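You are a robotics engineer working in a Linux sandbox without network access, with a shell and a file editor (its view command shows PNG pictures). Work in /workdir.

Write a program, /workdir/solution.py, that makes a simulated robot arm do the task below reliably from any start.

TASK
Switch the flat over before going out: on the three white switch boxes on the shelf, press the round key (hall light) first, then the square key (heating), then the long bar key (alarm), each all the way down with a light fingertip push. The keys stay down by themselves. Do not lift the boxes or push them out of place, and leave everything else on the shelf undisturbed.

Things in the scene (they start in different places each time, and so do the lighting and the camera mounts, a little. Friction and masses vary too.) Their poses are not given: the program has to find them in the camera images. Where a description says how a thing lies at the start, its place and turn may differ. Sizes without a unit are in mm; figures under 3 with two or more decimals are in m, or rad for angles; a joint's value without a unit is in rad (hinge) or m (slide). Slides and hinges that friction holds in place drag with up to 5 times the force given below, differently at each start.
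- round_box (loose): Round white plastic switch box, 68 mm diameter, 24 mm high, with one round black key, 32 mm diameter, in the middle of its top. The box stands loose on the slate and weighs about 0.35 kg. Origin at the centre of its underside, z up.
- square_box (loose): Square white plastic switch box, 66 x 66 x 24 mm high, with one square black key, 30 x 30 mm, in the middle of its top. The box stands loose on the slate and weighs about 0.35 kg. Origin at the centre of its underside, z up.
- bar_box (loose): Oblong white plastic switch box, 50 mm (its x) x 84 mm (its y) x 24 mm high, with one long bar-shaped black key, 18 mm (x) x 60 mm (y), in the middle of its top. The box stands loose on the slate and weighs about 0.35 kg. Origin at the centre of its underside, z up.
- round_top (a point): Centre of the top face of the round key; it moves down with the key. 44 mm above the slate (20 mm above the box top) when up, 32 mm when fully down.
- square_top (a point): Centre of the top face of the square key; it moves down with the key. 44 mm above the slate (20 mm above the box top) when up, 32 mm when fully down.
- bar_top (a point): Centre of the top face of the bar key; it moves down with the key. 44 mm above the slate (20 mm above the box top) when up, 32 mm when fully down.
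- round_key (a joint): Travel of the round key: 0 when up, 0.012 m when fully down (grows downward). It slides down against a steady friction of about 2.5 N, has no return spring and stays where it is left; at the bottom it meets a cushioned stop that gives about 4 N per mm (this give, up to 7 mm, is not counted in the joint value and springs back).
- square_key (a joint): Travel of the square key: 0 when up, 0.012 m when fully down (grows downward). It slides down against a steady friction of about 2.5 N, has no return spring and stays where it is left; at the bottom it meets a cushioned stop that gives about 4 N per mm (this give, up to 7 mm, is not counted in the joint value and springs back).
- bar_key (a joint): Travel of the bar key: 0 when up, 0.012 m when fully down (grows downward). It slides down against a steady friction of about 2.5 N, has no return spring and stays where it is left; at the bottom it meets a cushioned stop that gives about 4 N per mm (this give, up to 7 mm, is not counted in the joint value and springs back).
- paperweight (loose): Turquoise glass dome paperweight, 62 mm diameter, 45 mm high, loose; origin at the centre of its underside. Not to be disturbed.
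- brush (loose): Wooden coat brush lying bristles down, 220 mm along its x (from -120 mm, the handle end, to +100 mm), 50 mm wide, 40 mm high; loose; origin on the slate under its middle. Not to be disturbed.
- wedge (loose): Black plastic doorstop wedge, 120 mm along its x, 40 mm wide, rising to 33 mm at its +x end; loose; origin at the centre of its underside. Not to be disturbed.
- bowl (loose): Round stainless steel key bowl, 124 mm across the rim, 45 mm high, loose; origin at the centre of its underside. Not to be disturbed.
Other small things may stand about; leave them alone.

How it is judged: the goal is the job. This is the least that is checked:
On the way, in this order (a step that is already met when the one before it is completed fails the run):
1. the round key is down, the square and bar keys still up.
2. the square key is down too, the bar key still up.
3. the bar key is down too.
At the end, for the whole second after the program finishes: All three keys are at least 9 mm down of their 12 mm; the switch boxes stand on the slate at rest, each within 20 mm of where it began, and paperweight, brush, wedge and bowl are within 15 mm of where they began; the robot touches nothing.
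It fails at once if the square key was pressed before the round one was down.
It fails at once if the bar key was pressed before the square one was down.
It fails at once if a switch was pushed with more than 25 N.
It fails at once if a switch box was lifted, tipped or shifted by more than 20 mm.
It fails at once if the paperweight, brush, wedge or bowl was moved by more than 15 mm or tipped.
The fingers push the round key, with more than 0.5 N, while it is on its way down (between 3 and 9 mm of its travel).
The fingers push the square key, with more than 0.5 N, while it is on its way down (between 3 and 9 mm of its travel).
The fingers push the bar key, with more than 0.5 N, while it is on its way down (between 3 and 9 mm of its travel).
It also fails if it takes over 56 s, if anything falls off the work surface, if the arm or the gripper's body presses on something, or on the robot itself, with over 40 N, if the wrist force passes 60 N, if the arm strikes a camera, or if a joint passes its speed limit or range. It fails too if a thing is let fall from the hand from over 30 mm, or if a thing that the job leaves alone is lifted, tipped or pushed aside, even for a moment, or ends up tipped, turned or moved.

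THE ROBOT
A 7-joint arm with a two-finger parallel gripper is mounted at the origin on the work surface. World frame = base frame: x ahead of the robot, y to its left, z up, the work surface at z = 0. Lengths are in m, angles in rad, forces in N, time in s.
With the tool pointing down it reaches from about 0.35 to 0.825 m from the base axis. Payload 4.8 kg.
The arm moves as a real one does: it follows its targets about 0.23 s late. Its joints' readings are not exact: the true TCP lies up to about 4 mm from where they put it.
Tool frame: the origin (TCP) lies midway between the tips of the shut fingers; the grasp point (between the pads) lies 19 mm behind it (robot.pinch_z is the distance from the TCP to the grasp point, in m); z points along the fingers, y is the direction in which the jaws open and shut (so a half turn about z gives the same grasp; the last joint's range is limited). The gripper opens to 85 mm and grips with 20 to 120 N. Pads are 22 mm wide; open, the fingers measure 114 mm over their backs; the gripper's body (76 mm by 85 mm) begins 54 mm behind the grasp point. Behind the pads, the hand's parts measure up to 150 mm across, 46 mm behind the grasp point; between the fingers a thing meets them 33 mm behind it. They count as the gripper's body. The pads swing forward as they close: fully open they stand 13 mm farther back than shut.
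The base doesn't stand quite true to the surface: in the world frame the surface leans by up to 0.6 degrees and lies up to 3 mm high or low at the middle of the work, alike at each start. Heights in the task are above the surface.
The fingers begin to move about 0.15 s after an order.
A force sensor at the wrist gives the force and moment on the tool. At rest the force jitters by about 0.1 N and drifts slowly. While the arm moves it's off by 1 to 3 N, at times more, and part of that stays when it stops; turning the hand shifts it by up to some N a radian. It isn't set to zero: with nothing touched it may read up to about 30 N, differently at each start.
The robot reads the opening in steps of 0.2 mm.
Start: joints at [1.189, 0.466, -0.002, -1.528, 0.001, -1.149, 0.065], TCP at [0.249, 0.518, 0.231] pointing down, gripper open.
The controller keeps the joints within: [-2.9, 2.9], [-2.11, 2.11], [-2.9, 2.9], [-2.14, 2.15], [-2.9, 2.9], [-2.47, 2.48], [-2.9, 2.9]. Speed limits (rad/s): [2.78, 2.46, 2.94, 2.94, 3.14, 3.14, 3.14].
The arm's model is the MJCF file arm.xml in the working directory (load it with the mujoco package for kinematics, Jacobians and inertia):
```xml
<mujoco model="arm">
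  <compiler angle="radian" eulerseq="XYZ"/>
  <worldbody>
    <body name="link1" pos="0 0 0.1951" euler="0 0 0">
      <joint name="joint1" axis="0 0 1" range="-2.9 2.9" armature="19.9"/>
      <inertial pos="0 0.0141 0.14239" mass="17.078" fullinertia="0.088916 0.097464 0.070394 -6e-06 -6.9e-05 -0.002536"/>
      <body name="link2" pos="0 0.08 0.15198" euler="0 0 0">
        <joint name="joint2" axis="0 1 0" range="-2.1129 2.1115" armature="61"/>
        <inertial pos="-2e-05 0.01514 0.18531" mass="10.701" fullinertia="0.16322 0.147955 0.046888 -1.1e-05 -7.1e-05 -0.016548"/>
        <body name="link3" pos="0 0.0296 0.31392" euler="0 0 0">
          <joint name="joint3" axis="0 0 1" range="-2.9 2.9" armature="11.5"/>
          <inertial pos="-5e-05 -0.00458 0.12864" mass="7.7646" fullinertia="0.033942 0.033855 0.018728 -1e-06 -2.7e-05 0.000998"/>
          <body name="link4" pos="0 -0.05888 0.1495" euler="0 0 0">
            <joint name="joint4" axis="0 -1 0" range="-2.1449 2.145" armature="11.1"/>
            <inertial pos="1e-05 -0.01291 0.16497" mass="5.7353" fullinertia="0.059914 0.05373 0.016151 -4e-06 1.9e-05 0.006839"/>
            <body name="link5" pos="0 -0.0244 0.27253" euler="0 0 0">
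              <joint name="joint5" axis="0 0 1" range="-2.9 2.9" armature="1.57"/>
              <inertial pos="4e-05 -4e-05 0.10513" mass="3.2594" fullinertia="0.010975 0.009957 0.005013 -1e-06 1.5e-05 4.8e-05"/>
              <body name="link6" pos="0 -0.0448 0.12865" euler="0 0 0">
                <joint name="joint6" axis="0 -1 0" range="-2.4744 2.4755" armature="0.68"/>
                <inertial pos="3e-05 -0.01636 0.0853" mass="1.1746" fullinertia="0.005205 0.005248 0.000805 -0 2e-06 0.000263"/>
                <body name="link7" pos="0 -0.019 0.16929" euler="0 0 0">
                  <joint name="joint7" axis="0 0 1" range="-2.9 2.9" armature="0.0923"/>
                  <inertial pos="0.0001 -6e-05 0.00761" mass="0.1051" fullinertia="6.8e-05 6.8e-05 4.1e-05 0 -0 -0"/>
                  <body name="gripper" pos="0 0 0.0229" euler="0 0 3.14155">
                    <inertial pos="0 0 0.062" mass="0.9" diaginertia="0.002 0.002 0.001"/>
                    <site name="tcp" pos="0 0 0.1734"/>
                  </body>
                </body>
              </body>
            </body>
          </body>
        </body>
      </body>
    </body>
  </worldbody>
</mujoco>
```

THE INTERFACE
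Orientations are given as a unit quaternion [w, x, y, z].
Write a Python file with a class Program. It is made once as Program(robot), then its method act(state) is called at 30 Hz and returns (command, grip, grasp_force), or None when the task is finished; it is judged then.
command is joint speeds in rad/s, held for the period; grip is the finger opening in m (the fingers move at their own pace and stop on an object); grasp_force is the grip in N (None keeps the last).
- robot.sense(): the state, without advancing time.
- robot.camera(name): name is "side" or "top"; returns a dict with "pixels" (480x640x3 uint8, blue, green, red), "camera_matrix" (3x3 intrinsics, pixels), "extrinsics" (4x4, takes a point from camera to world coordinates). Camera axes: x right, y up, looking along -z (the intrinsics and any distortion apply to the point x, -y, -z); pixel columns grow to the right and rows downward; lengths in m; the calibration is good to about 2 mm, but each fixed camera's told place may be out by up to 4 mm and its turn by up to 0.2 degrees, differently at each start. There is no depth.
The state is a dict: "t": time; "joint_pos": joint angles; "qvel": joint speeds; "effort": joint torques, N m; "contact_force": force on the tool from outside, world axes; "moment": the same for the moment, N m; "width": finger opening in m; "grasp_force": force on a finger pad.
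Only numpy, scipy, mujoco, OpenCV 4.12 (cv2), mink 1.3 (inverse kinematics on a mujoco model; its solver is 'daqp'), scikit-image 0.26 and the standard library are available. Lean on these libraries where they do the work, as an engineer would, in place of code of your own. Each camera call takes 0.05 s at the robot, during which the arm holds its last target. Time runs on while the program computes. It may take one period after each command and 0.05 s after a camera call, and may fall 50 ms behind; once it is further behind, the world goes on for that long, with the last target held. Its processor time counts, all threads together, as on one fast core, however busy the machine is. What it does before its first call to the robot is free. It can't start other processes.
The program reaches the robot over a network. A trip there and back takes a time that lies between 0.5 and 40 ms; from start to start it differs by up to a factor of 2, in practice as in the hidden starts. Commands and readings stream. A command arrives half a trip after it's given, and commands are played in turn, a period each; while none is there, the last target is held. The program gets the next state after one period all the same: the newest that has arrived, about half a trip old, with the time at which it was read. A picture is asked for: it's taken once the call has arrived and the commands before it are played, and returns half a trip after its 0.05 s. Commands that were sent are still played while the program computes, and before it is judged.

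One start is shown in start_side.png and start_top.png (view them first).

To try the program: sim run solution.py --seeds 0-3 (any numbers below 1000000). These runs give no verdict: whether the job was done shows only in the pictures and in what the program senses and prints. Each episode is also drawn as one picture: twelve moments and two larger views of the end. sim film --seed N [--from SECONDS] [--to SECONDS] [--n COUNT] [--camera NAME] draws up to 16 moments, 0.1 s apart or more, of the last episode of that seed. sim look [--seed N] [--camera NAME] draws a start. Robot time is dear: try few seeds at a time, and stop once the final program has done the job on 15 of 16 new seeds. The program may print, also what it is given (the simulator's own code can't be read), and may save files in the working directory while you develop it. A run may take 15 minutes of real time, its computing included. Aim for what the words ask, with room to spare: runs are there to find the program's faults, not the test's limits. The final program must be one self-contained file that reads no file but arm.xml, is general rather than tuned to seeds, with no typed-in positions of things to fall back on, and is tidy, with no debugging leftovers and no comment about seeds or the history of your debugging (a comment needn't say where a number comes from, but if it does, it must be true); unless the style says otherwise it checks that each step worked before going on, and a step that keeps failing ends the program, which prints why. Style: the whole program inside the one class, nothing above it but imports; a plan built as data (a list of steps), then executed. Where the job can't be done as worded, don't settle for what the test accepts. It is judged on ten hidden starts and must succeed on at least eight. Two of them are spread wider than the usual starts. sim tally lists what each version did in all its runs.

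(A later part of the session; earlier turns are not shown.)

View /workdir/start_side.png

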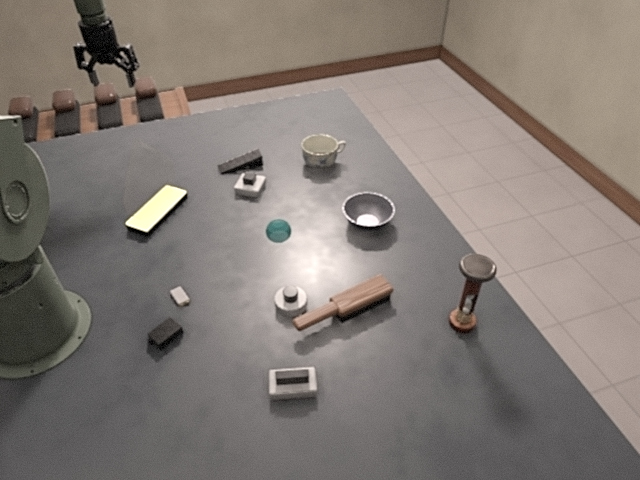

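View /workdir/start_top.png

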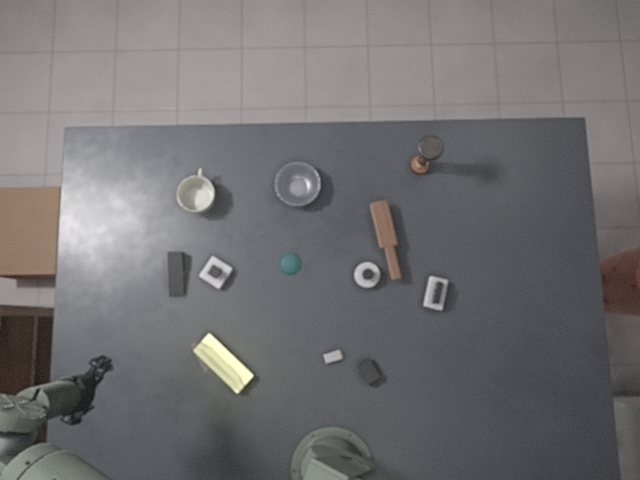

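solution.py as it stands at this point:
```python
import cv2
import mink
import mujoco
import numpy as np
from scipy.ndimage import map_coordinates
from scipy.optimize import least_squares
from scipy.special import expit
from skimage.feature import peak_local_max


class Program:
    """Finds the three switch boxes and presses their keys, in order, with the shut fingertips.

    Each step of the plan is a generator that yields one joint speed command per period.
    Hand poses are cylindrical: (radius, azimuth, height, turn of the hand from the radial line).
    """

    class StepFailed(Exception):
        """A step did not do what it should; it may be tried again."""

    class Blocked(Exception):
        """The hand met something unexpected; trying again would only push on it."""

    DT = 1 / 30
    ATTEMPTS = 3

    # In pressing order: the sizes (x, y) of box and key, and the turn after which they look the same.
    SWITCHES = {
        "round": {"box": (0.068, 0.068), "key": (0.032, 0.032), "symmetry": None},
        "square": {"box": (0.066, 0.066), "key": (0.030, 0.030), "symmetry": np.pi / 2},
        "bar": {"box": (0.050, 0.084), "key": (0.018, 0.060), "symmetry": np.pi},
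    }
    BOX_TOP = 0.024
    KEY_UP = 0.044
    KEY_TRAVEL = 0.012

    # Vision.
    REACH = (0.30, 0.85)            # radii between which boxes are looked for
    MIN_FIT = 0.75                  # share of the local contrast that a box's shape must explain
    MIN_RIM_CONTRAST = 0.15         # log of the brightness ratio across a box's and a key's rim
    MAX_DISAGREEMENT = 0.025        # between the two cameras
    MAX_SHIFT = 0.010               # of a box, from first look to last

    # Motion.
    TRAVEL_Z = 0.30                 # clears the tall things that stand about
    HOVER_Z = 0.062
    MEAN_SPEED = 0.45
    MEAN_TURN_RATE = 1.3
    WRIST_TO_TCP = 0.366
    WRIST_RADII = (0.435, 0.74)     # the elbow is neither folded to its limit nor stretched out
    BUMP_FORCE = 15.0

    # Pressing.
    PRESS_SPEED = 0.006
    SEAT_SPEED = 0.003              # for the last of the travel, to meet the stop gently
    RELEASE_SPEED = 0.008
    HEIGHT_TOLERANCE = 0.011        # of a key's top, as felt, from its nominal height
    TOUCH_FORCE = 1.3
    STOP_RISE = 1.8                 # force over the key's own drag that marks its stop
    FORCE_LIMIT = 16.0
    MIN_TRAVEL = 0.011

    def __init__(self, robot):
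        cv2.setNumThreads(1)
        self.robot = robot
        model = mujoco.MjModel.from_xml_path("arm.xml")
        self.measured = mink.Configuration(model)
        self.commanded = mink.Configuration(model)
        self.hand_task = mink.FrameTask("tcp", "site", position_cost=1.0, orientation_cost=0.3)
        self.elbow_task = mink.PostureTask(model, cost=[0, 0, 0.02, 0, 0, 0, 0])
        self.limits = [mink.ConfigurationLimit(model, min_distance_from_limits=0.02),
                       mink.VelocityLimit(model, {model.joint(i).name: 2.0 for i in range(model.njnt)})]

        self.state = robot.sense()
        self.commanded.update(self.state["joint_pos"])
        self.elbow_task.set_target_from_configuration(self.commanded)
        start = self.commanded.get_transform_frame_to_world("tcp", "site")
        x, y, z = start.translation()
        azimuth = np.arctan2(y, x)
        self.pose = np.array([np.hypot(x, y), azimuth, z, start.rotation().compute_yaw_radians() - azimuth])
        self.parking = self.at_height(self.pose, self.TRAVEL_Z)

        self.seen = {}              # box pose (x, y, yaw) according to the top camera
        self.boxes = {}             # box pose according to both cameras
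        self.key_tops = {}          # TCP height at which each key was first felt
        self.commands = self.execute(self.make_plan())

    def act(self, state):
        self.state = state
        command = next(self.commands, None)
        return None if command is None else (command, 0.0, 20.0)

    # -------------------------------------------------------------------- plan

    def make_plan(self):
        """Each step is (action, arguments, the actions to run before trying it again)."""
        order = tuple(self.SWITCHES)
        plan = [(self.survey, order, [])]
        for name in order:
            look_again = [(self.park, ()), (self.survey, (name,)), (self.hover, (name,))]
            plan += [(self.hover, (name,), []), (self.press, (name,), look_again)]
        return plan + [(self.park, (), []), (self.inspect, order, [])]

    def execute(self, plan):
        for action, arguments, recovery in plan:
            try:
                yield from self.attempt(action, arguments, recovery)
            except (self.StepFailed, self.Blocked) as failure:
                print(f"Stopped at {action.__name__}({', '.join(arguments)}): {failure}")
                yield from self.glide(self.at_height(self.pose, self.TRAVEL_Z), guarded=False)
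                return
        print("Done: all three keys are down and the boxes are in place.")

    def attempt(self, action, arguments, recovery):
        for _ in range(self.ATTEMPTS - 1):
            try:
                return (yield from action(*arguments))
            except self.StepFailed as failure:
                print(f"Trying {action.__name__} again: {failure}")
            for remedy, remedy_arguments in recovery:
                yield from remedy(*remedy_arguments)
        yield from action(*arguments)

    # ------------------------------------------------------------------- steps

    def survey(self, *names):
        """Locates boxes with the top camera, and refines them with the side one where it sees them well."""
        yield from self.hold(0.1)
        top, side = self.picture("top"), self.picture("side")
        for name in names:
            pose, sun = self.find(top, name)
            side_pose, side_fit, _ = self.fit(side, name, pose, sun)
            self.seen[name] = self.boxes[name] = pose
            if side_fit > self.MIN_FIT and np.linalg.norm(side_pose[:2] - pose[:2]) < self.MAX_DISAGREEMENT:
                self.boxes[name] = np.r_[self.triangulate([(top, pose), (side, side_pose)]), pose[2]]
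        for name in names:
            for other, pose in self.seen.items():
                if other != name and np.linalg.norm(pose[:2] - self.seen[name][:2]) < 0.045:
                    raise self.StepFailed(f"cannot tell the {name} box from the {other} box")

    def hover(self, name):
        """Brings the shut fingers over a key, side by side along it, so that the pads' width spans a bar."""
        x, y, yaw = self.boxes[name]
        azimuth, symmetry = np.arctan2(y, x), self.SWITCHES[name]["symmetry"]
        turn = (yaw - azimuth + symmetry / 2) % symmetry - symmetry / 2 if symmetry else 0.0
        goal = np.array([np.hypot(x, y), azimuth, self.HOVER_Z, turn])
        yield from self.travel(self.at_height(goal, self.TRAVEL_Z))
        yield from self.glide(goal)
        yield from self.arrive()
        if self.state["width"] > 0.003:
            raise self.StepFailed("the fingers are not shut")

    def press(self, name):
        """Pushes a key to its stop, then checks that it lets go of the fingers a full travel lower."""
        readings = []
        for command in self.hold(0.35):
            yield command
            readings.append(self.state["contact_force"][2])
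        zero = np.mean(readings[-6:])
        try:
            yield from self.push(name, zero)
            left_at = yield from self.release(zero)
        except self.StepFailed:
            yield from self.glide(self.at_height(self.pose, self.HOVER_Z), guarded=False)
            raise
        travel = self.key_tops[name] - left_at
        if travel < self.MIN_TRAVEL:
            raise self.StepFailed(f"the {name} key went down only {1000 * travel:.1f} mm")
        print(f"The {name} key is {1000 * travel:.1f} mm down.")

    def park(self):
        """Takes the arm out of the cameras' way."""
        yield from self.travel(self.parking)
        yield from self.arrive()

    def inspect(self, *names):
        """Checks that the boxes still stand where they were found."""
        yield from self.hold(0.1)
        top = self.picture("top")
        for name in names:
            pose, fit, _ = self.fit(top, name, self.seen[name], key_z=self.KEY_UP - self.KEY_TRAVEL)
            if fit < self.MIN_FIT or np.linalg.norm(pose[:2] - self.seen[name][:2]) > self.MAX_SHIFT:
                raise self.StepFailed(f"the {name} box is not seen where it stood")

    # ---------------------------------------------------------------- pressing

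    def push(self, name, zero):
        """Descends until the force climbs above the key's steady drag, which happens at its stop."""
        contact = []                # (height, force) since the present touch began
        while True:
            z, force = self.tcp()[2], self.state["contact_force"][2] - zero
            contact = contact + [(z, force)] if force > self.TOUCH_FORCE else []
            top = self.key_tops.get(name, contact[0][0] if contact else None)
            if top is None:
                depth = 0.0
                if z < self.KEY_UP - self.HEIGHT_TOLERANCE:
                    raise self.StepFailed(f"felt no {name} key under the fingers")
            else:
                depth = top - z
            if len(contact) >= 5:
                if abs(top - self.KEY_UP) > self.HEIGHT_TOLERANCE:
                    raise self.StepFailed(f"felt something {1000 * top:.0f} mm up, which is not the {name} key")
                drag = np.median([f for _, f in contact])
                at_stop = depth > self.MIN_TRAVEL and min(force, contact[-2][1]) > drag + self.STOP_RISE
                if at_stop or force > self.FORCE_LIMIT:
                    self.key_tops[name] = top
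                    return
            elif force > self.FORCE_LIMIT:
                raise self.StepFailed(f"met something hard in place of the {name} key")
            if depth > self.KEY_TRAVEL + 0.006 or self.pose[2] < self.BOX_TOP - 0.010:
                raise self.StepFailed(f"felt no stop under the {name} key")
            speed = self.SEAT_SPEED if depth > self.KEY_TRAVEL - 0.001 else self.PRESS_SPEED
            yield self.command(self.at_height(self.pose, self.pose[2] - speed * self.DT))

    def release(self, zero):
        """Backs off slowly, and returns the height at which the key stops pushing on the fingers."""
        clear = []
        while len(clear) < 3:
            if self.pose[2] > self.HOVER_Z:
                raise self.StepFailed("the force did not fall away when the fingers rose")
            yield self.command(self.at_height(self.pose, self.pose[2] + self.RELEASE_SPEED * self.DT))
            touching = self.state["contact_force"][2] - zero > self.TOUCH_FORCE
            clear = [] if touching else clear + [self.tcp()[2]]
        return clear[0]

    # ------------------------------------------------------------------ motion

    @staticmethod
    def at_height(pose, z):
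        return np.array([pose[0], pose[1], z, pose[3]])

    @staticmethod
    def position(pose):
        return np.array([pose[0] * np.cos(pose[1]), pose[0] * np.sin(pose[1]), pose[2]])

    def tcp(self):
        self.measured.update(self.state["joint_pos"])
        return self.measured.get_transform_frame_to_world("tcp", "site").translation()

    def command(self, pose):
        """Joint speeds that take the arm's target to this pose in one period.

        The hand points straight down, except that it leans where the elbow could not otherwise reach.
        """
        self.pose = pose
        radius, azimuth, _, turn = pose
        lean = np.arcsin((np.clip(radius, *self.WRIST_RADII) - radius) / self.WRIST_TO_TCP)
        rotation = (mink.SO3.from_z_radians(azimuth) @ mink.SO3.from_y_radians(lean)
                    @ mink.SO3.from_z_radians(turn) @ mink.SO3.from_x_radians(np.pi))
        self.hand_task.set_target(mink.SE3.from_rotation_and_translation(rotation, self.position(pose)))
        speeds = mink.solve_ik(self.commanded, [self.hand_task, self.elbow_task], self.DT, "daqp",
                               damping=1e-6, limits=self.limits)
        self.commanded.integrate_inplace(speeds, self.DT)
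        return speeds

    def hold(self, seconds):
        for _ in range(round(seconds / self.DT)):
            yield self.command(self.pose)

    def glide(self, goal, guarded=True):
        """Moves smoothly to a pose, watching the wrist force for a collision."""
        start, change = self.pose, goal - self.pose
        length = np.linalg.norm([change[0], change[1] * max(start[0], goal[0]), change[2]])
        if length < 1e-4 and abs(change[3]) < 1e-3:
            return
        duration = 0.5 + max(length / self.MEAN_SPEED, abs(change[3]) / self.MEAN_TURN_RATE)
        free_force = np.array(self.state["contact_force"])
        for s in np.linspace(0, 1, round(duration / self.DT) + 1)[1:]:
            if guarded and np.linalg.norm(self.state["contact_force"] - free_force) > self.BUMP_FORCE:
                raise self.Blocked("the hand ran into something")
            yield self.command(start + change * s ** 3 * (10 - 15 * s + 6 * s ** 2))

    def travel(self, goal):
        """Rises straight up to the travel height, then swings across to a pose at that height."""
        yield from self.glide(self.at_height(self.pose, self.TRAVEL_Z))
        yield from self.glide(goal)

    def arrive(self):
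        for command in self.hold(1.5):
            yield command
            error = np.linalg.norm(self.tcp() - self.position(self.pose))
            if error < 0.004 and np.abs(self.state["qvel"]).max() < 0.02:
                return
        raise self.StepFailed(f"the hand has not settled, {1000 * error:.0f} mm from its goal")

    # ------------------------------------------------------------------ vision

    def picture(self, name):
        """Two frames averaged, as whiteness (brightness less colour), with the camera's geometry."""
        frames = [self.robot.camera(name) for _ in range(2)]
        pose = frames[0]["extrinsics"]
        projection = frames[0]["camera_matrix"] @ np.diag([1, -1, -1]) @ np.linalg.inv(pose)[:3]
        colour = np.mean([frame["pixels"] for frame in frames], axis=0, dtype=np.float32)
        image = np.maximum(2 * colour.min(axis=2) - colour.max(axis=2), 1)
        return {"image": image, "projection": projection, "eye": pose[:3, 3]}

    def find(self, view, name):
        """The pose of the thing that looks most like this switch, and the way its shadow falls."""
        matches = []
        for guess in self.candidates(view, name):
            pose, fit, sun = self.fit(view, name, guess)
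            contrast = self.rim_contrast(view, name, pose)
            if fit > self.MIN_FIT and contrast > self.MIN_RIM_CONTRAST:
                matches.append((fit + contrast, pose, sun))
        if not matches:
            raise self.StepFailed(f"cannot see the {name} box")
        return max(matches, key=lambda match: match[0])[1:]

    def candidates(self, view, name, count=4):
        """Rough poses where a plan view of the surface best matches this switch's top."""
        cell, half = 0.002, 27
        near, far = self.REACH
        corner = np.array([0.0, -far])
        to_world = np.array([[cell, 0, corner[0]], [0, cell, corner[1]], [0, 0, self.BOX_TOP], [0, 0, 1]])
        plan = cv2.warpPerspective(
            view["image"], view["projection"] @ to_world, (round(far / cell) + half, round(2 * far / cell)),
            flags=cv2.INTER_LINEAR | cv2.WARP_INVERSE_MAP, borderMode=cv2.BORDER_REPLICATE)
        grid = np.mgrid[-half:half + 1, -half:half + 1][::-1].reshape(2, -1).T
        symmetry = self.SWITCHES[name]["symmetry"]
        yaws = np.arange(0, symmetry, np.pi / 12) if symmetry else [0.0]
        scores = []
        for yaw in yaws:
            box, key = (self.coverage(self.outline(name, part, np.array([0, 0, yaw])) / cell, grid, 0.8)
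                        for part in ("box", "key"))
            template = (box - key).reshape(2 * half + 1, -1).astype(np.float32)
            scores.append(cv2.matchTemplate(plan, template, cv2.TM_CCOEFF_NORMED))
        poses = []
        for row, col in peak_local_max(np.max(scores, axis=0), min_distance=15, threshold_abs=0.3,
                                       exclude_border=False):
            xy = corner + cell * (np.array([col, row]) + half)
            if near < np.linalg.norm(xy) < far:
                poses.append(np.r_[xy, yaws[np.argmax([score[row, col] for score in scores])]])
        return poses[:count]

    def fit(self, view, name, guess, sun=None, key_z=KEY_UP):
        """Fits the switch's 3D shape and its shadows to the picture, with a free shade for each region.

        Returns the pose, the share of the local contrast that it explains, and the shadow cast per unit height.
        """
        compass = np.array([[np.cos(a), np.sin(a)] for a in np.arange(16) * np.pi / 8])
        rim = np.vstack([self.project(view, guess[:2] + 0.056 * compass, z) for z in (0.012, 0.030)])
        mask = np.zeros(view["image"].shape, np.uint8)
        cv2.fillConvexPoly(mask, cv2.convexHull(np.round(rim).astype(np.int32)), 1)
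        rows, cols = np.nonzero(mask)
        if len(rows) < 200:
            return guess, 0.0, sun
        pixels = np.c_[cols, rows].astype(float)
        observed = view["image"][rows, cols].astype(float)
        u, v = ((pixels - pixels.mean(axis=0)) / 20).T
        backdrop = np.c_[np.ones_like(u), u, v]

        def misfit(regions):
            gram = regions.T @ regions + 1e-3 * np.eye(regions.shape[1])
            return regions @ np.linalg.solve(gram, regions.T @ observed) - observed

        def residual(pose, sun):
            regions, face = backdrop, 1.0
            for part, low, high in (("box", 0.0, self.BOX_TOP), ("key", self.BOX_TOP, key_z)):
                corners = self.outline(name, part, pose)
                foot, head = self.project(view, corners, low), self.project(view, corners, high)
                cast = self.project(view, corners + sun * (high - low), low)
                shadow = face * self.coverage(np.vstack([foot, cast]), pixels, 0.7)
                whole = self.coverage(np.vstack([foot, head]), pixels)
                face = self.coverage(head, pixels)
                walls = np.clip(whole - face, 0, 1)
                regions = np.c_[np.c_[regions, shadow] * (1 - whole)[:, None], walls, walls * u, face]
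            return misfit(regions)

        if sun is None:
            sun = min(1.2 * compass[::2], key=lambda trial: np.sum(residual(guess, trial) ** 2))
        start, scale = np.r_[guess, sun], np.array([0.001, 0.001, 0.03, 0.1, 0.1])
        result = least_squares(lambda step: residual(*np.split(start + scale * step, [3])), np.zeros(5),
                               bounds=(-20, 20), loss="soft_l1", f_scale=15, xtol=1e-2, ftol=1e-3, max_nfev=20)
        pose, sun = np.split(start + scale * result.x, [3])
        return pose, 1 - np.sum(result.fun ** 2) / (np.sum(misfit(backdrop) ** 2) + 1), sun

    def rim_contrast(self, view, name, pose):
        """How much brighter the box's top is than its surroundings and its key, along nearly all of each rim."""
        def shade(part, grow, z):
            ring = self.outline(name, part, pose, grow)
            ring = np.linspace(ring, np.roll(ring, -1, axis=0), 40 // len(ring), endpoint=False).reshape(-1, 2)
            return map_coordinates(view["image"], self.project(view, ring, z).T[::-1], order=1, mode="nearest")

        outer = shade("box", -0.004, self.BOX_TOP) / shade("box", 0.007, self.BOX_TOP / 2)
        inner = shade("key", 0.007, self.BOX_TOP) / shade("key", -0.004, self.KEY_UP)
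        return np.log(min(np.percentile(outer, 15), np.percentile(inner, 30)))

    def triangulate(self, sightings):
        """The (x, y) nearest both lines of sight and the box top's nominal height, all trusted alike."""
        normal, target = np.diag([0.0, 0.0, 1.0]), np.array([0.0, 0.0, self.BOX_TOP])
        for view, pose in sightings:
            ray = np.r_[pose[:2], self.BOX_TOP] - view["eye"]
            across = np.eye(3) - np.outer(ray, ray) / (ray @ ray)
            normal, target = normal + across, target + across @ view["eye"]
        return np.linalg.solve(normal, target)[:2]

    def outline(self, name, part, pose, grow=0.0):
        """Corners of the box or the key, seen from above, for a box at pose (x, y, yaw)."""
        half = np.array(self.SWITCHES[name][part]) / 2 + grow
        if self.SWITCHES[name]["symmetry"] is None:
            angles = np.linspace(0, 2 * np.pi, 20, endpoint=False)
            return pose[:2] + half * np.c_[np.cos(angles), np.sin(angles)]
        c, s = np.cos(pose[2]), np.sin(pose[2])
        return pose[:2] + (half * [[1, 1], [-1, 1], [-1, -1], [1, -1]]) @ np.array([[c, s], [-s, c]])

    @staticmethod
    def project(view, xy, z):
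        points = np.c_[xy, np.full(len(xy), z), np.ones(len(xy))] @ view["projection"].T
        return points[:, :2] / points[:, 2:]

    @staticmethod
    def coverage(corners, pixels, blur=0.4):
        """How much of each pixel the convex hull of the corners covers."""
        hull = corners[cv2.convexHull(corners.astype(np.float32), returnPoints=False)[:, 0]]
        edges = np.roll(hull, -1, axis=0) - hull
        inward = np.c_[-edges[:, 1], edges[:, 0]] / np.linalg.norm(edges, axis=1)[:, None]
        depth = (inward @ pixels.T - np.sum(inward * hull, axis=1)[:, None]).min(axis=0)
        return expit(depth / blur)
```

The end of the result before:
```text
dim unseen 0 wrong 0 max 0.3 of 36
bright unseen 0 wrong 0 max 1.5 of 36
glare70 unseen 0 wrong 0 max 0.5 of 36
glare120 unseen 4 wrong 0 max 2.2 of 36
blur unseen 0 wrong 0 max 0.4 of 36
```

```bash
cd /workdir; sed -i 's/MIN_TRAVEL = 0.011/MIN_TRAVEL = 0.0105/' solution.py; sim run solution.py --seeds 100-103
```

```text
seed 100: ran (40.73 s, 0.87 s of it while the program computed)
  peaks (forces smoothed over 0.04 s; joint_speed as a share of its limit): {'wrist_N': 13.53, 'joint_speed': 0.36}
  printed:
    The round key is 11.8 mm down.
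    The square key is 11.9 mm down.
    The bar key is 11.8 mm down.
    Done: all three keys are down and the boxes are in place.
seed 101: ran (36.76 s, 0.8 s of it while the program computed)
  peaks (forces smoothed over 0.04 s; joint_speed as a share of its limit): {'wrist_N': 8.13, 'joint_speed': 0.41}
  printed:
    The round key is 11.6 mm down.
    The square key is 12.0 mm down.
    The bar key is 11.6 mm down.
    Done: all three keys are down and the boxes are in place.
seed 102: ran (38.53 s, 0.88 s of it while the program computed)
  peaks (forces smoothed over 0.04 s; joint_speed as a share of its limit): {'wrist_N': 14.3, 'joint_speed': 0.37}
  printed:
    The round key is 11.9 mm down.
    The square key is 11.8 mm down.
    The bar key is 11.6 mm down.
    Done: all three keys are down and the boxes are in place.
seed 103: ran (39.43 s, 0.9 s of it while the program computed)
  peaks (forces smoothed over 0.04 s; joint_speed as a share of its limit): {'wrist_N': 16.13, 'joint_speed': 0.4}
  printed:
    The round key is 11.9 mm down.
    The square key is 11.6 mm down.
    The bar key is 11.5 mm down.
    Done: all three keys are down and the boxes are in place.
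seed 100 drawn, picture: /workdir/pics/film_19_100.png
seed 101 drawn, picture: /workdir/pics/film_19_101.png
seed 102 drawn, picture: /workdir/pics/film_19_102.png
seed 103 drawn, picture: /workdir/pics/film_19_103.png
4 run
```

```bash
cd /workdir; sim run solution.py --seeds 104-109 | grep -v drawn
```

```text
seed 104: ran (37.13 s, 0.85 s of it while the program computed)
  peaks (forces smoothed over 0.04 s; joint_speed as a share of its limit): {'wrist_N': 9.43, 'joint_speed': 0.44}
  printed:
    The round key is 11.8 mm down.
    The square key is 11.8 mm down.
    The bar key is 11.7 mm down.
    Done: all three keys are down and the boxes are in place.
seed 105: ran (39.23 s, 0.94 s of it while the program computed)
  peaks (forces smoothed over 0.04 s; joint_speed as a share of its limit): {'wrist_N': 13.51, 'joint_speed': 0.4}
  printed:
    The round key is 11.6 mm down.
    The square key is 11.6 mm down.
    The bar key is 11.7 mm down.
    Done: all three keys are down and the boxes are in place.
seed 106: ran (39.55 s, 0.8 s of it while the program computed)
  peaks (forces smoothed over 0.04 s; joint_speed as a share of its limit): {'wrist_N': 13.11, 'joint_speed': 0.56}
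  printed:
    The round key is 11.9 mm down.
    The square key is 11.9 mm down.
    The bar key is 11.8 mm down.
    Done: all three keys are down and the boxes are in place.
seed 107: ran (40.93 s, 0.96 s of it while the program computed)
  peaks (forces smoothed over 0.04 s; joint_speed as a share of its limit): {'wrist_N': 15.88, 'joint_speed': 0.51}
  printed:
    The round key is 11.9 mm down.
    The square key is 11.6 mm down.
    The bar key is 11.6 mm down.
    Done: all three keys are down and the boxes are in place.
seed 108: ran (37.92 s, 0.83 s of it while the program computed)
  peaks (forces smoothed over 0.04 s; joint_speed as a share of its limit): {'wrist_N': 12.53, 'joint_speed': 0.41}
  printed:
    The round key is 11.8 mm down.
    The square key is 11.7 mm down.
    The bar key is 11.6 mm down.
    Done: all three keys are down and the boxes are in place.
seed 109: ran (39.8 s, 0.92 s of it while the program computed)
  peaks (forces smoothed over 0.04 s; joint_speed as a share of its limit): {'wrist_N': 15.9, 'joint_speed': 0.43}
  printed:
    The round key is 11.6 mm down.
    The square key is 11.7 mm down.
    The bar key is 11.7 mm down.
    Done: all three keys are down and the boxes are in place.
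6 run
```

```bash
cd /workdir; sim run solution.py --seeds 110-115 | grep -v drawn; sim tally; python3 - <<'E'
import cv2,glob,numpy as np
for k in range(2):
    t=[]
    for s in range(100+8*k,108+8*k):
        im=cv2.imread(glob.glob(f'pics/film_*_{s}.png')[0])
        # start, the moments of the three presses, and the end
        small=[im[r*225:(r+1)*225,c*300:(c+1)*300] for r,c in((0,0),(0,3),(1,2),(2,1))]
        row=np.hstack([np.vstack([np.hstack(small[:2]),np.hstack(small[2:])]),im[675:,700:1150]])
        cv2.putText(row,str(s),(610,25),0,.8,(0,255,255),2);t.append(row)
    cv2.imwrite(f'pics/sum{k}.png',np.vstack([np.hstack(t[i:i+2]) for i in range(0,8,2)]))
E
```

View /workdir/pics/sum0.png

View /workdir/pics/sum1.png

```text
seed 110: ran (40.01 s, 1.25 s of it while the program computed)
  peaks (forces smoothed over 0.04 s; joint_speed as a share of its limit): {'wrist_N': 13.74, 'joint_speed': 0.4}
  printed:
    The round key is 11.7 mm down.
    The square key is 11.8 mm down.
    The bar key is 11.7 mm down.
    Done: all three keys are down and the boxes are in place.
seed 111: ran (40.18 s, 1.0 s of it while the program computed)
  peaks (forces smoothed over 0.04 s; joint_speed as a share of its limit): {'wrist_N': 16.11, 'joint_speed': 0.53}
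  printed:
    The round key is 11.9 mm down.
    The square key is 11.6 mm down.
    The bar key is 11.6 mm down.
    Done: all three keys are down and the boxes are in place.
seed 112: ran (37.87 s, 0.8 s of it while the program computed)
  peaks (forces smoothed over 0.04 s; joint_speed as a share of its limit): {'wrist_N': 14.11, 'joint_speed': 0.39}
  printed:
    The round key is 11.6 mm down.
    The square key is 11.8 mm down.
    The bar key is 11.8 mm down.
    Done: all three keys are down and the boxes are in place.
seed 113: ran (38.23 s, 0.95 s of it while the program computed)
  peaks (forces smoothed over 0.04 s; joint_speed as a share of its limit): {'wrist_N': 15.9, 'joint_speed': 0.35}
  printed:
    The round key is 11.9 mm down.
    The square key is 11.8 mm down.
    The bar key is 11.6 mm down.
    Done: all three keys are down and the boxes are in place.
seed 114: ran (38.83 s, 0.94 s of it while the program computed)
  peaks (forces smoothed over 0.04 s; joint_speed as a share of its limit): {'wrist_N': 13.56, 'joint_speed': 0.55}
  printed:
    The round key is 11.6 mm down.
    The square key is 11.8 mm down.
    The bar key is 11.6 mm down.
    Done: all three keys are down and the boxes are in place.
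seed 115: ran (38.91 s, 1.02 s of it while the program computed)
  peaks (forces smoothed over 0.04 s; joint_speed as a share of its limit): {'wrist_N': 13.67, 'joint_speed': 0.41}
  printed:
    The round key is 11.6 mm down.
    The square key is 11.8 mm down.
    The bar key is 11.7 mm down.
    Done: all three keys are down and the boxes are in place.
6 run
version 1, cap.py: 2 runs, on seeds 0-1; peak wrist force 0 N, highest fall 0 mm, largest shift of a thing to be left alone 0 mm
version 2, cap.py: 10 runs, on seeds 2-11; peak wrist force 0 N, highest fall 0 mm, largest shift of a thing to be left alone 0 mm
version 3, probe.py: 1 runs, on seeds 0; peak wrist force 21 N, highest fall 0 mm, largest shift of a thing to be left alone 1 mm
version 4, dev.py: 2 runs, on seeds 1,5; peak wrist force 14 N, highest fall 0 mm, largest shift of a thing to be left alone 1 mm
version 5, solution.py as it stands: 16 runs, on seeds 100-115; peak wrist force 16 N, highest fall 0 mm, largest shift of a thing to be left alone 1 mm
```

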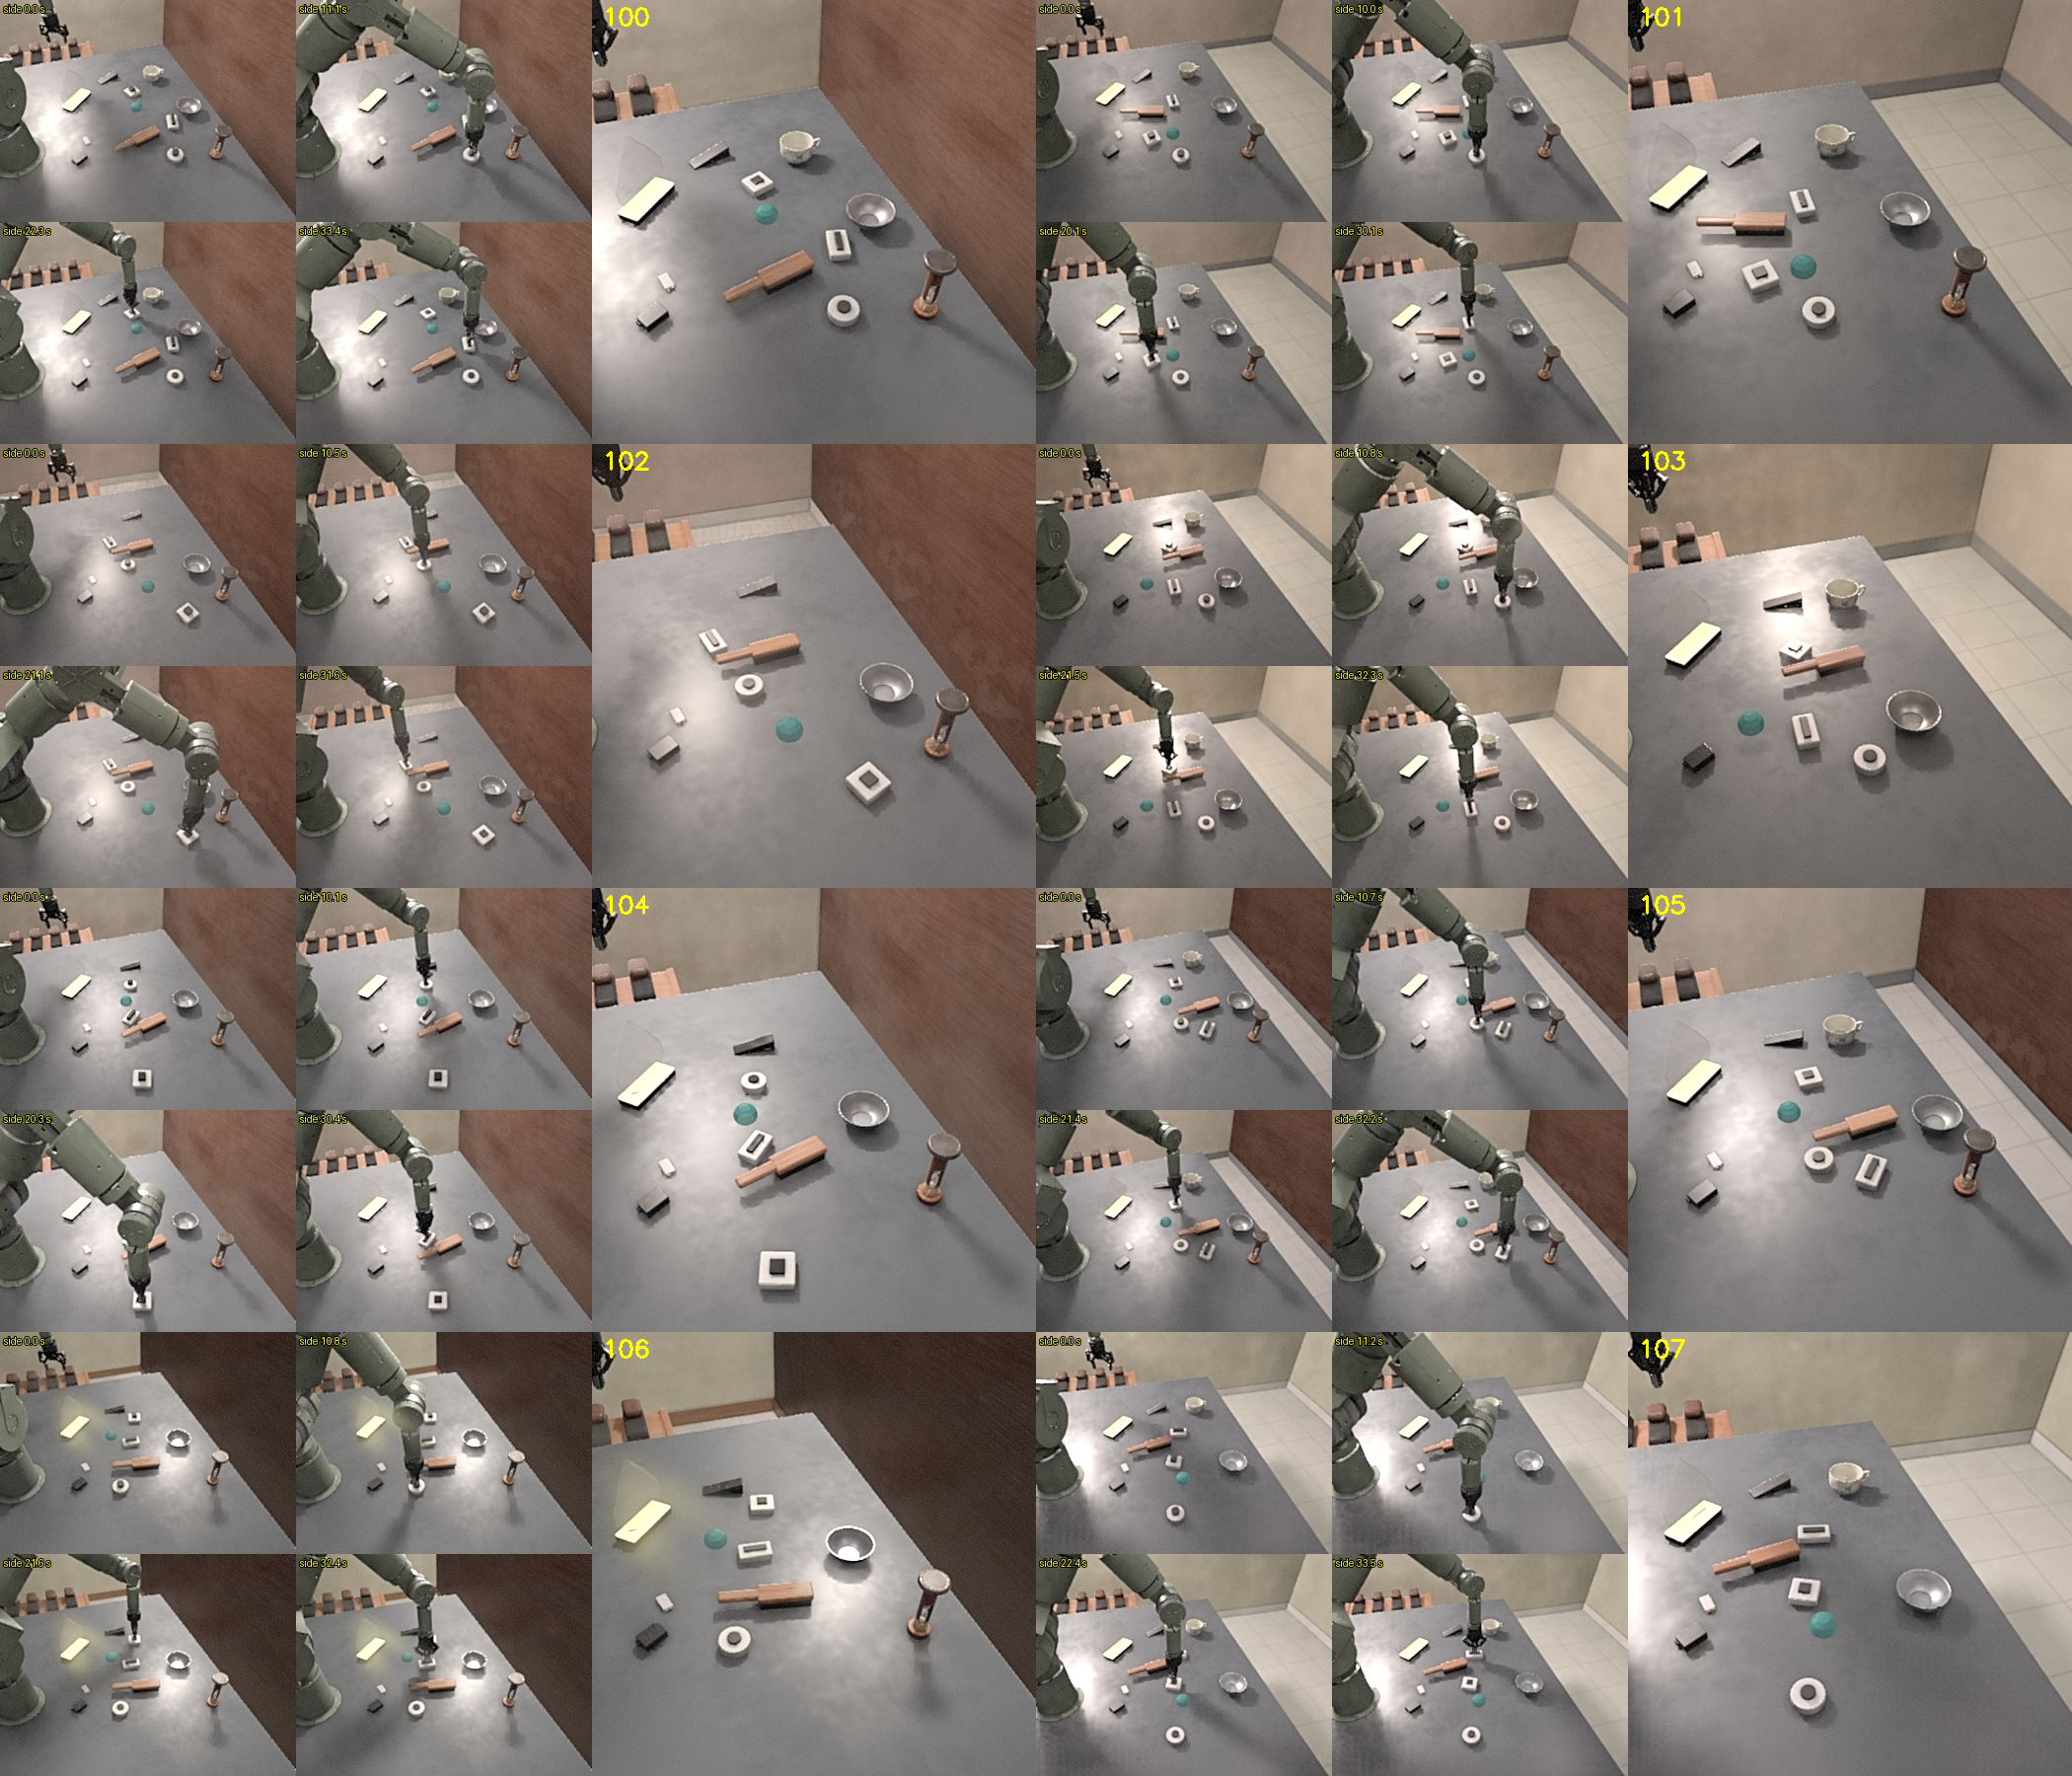

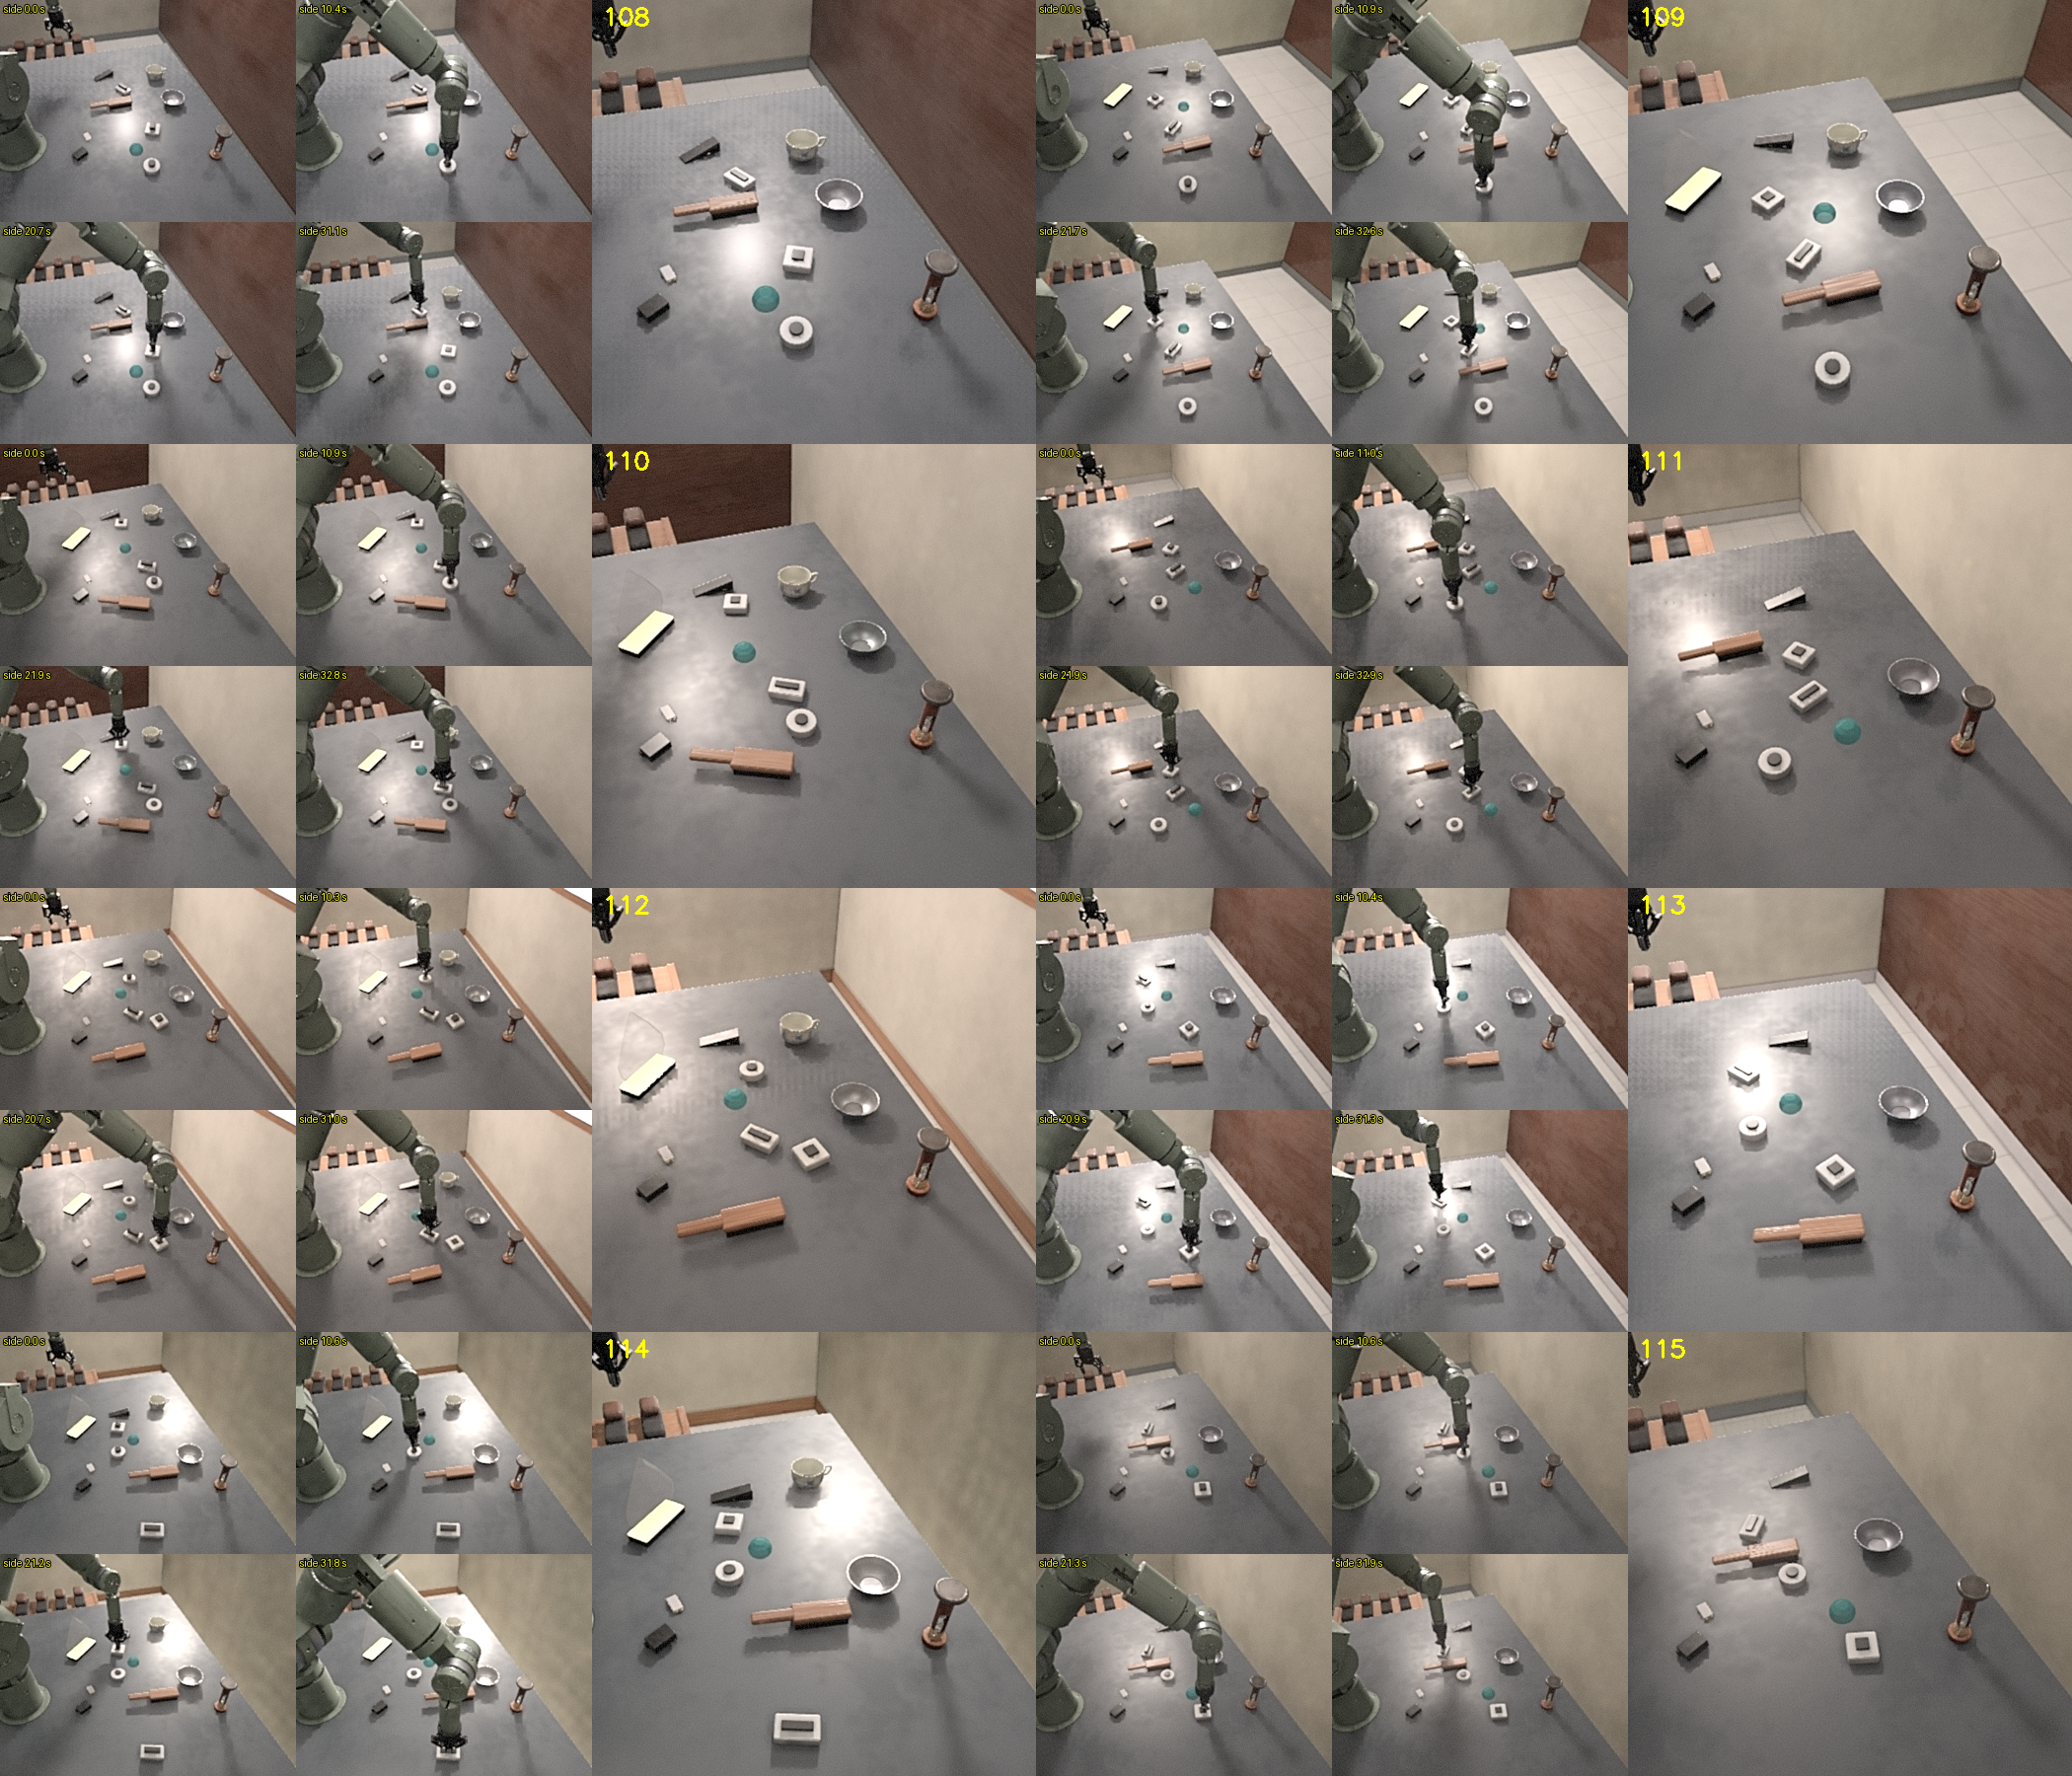

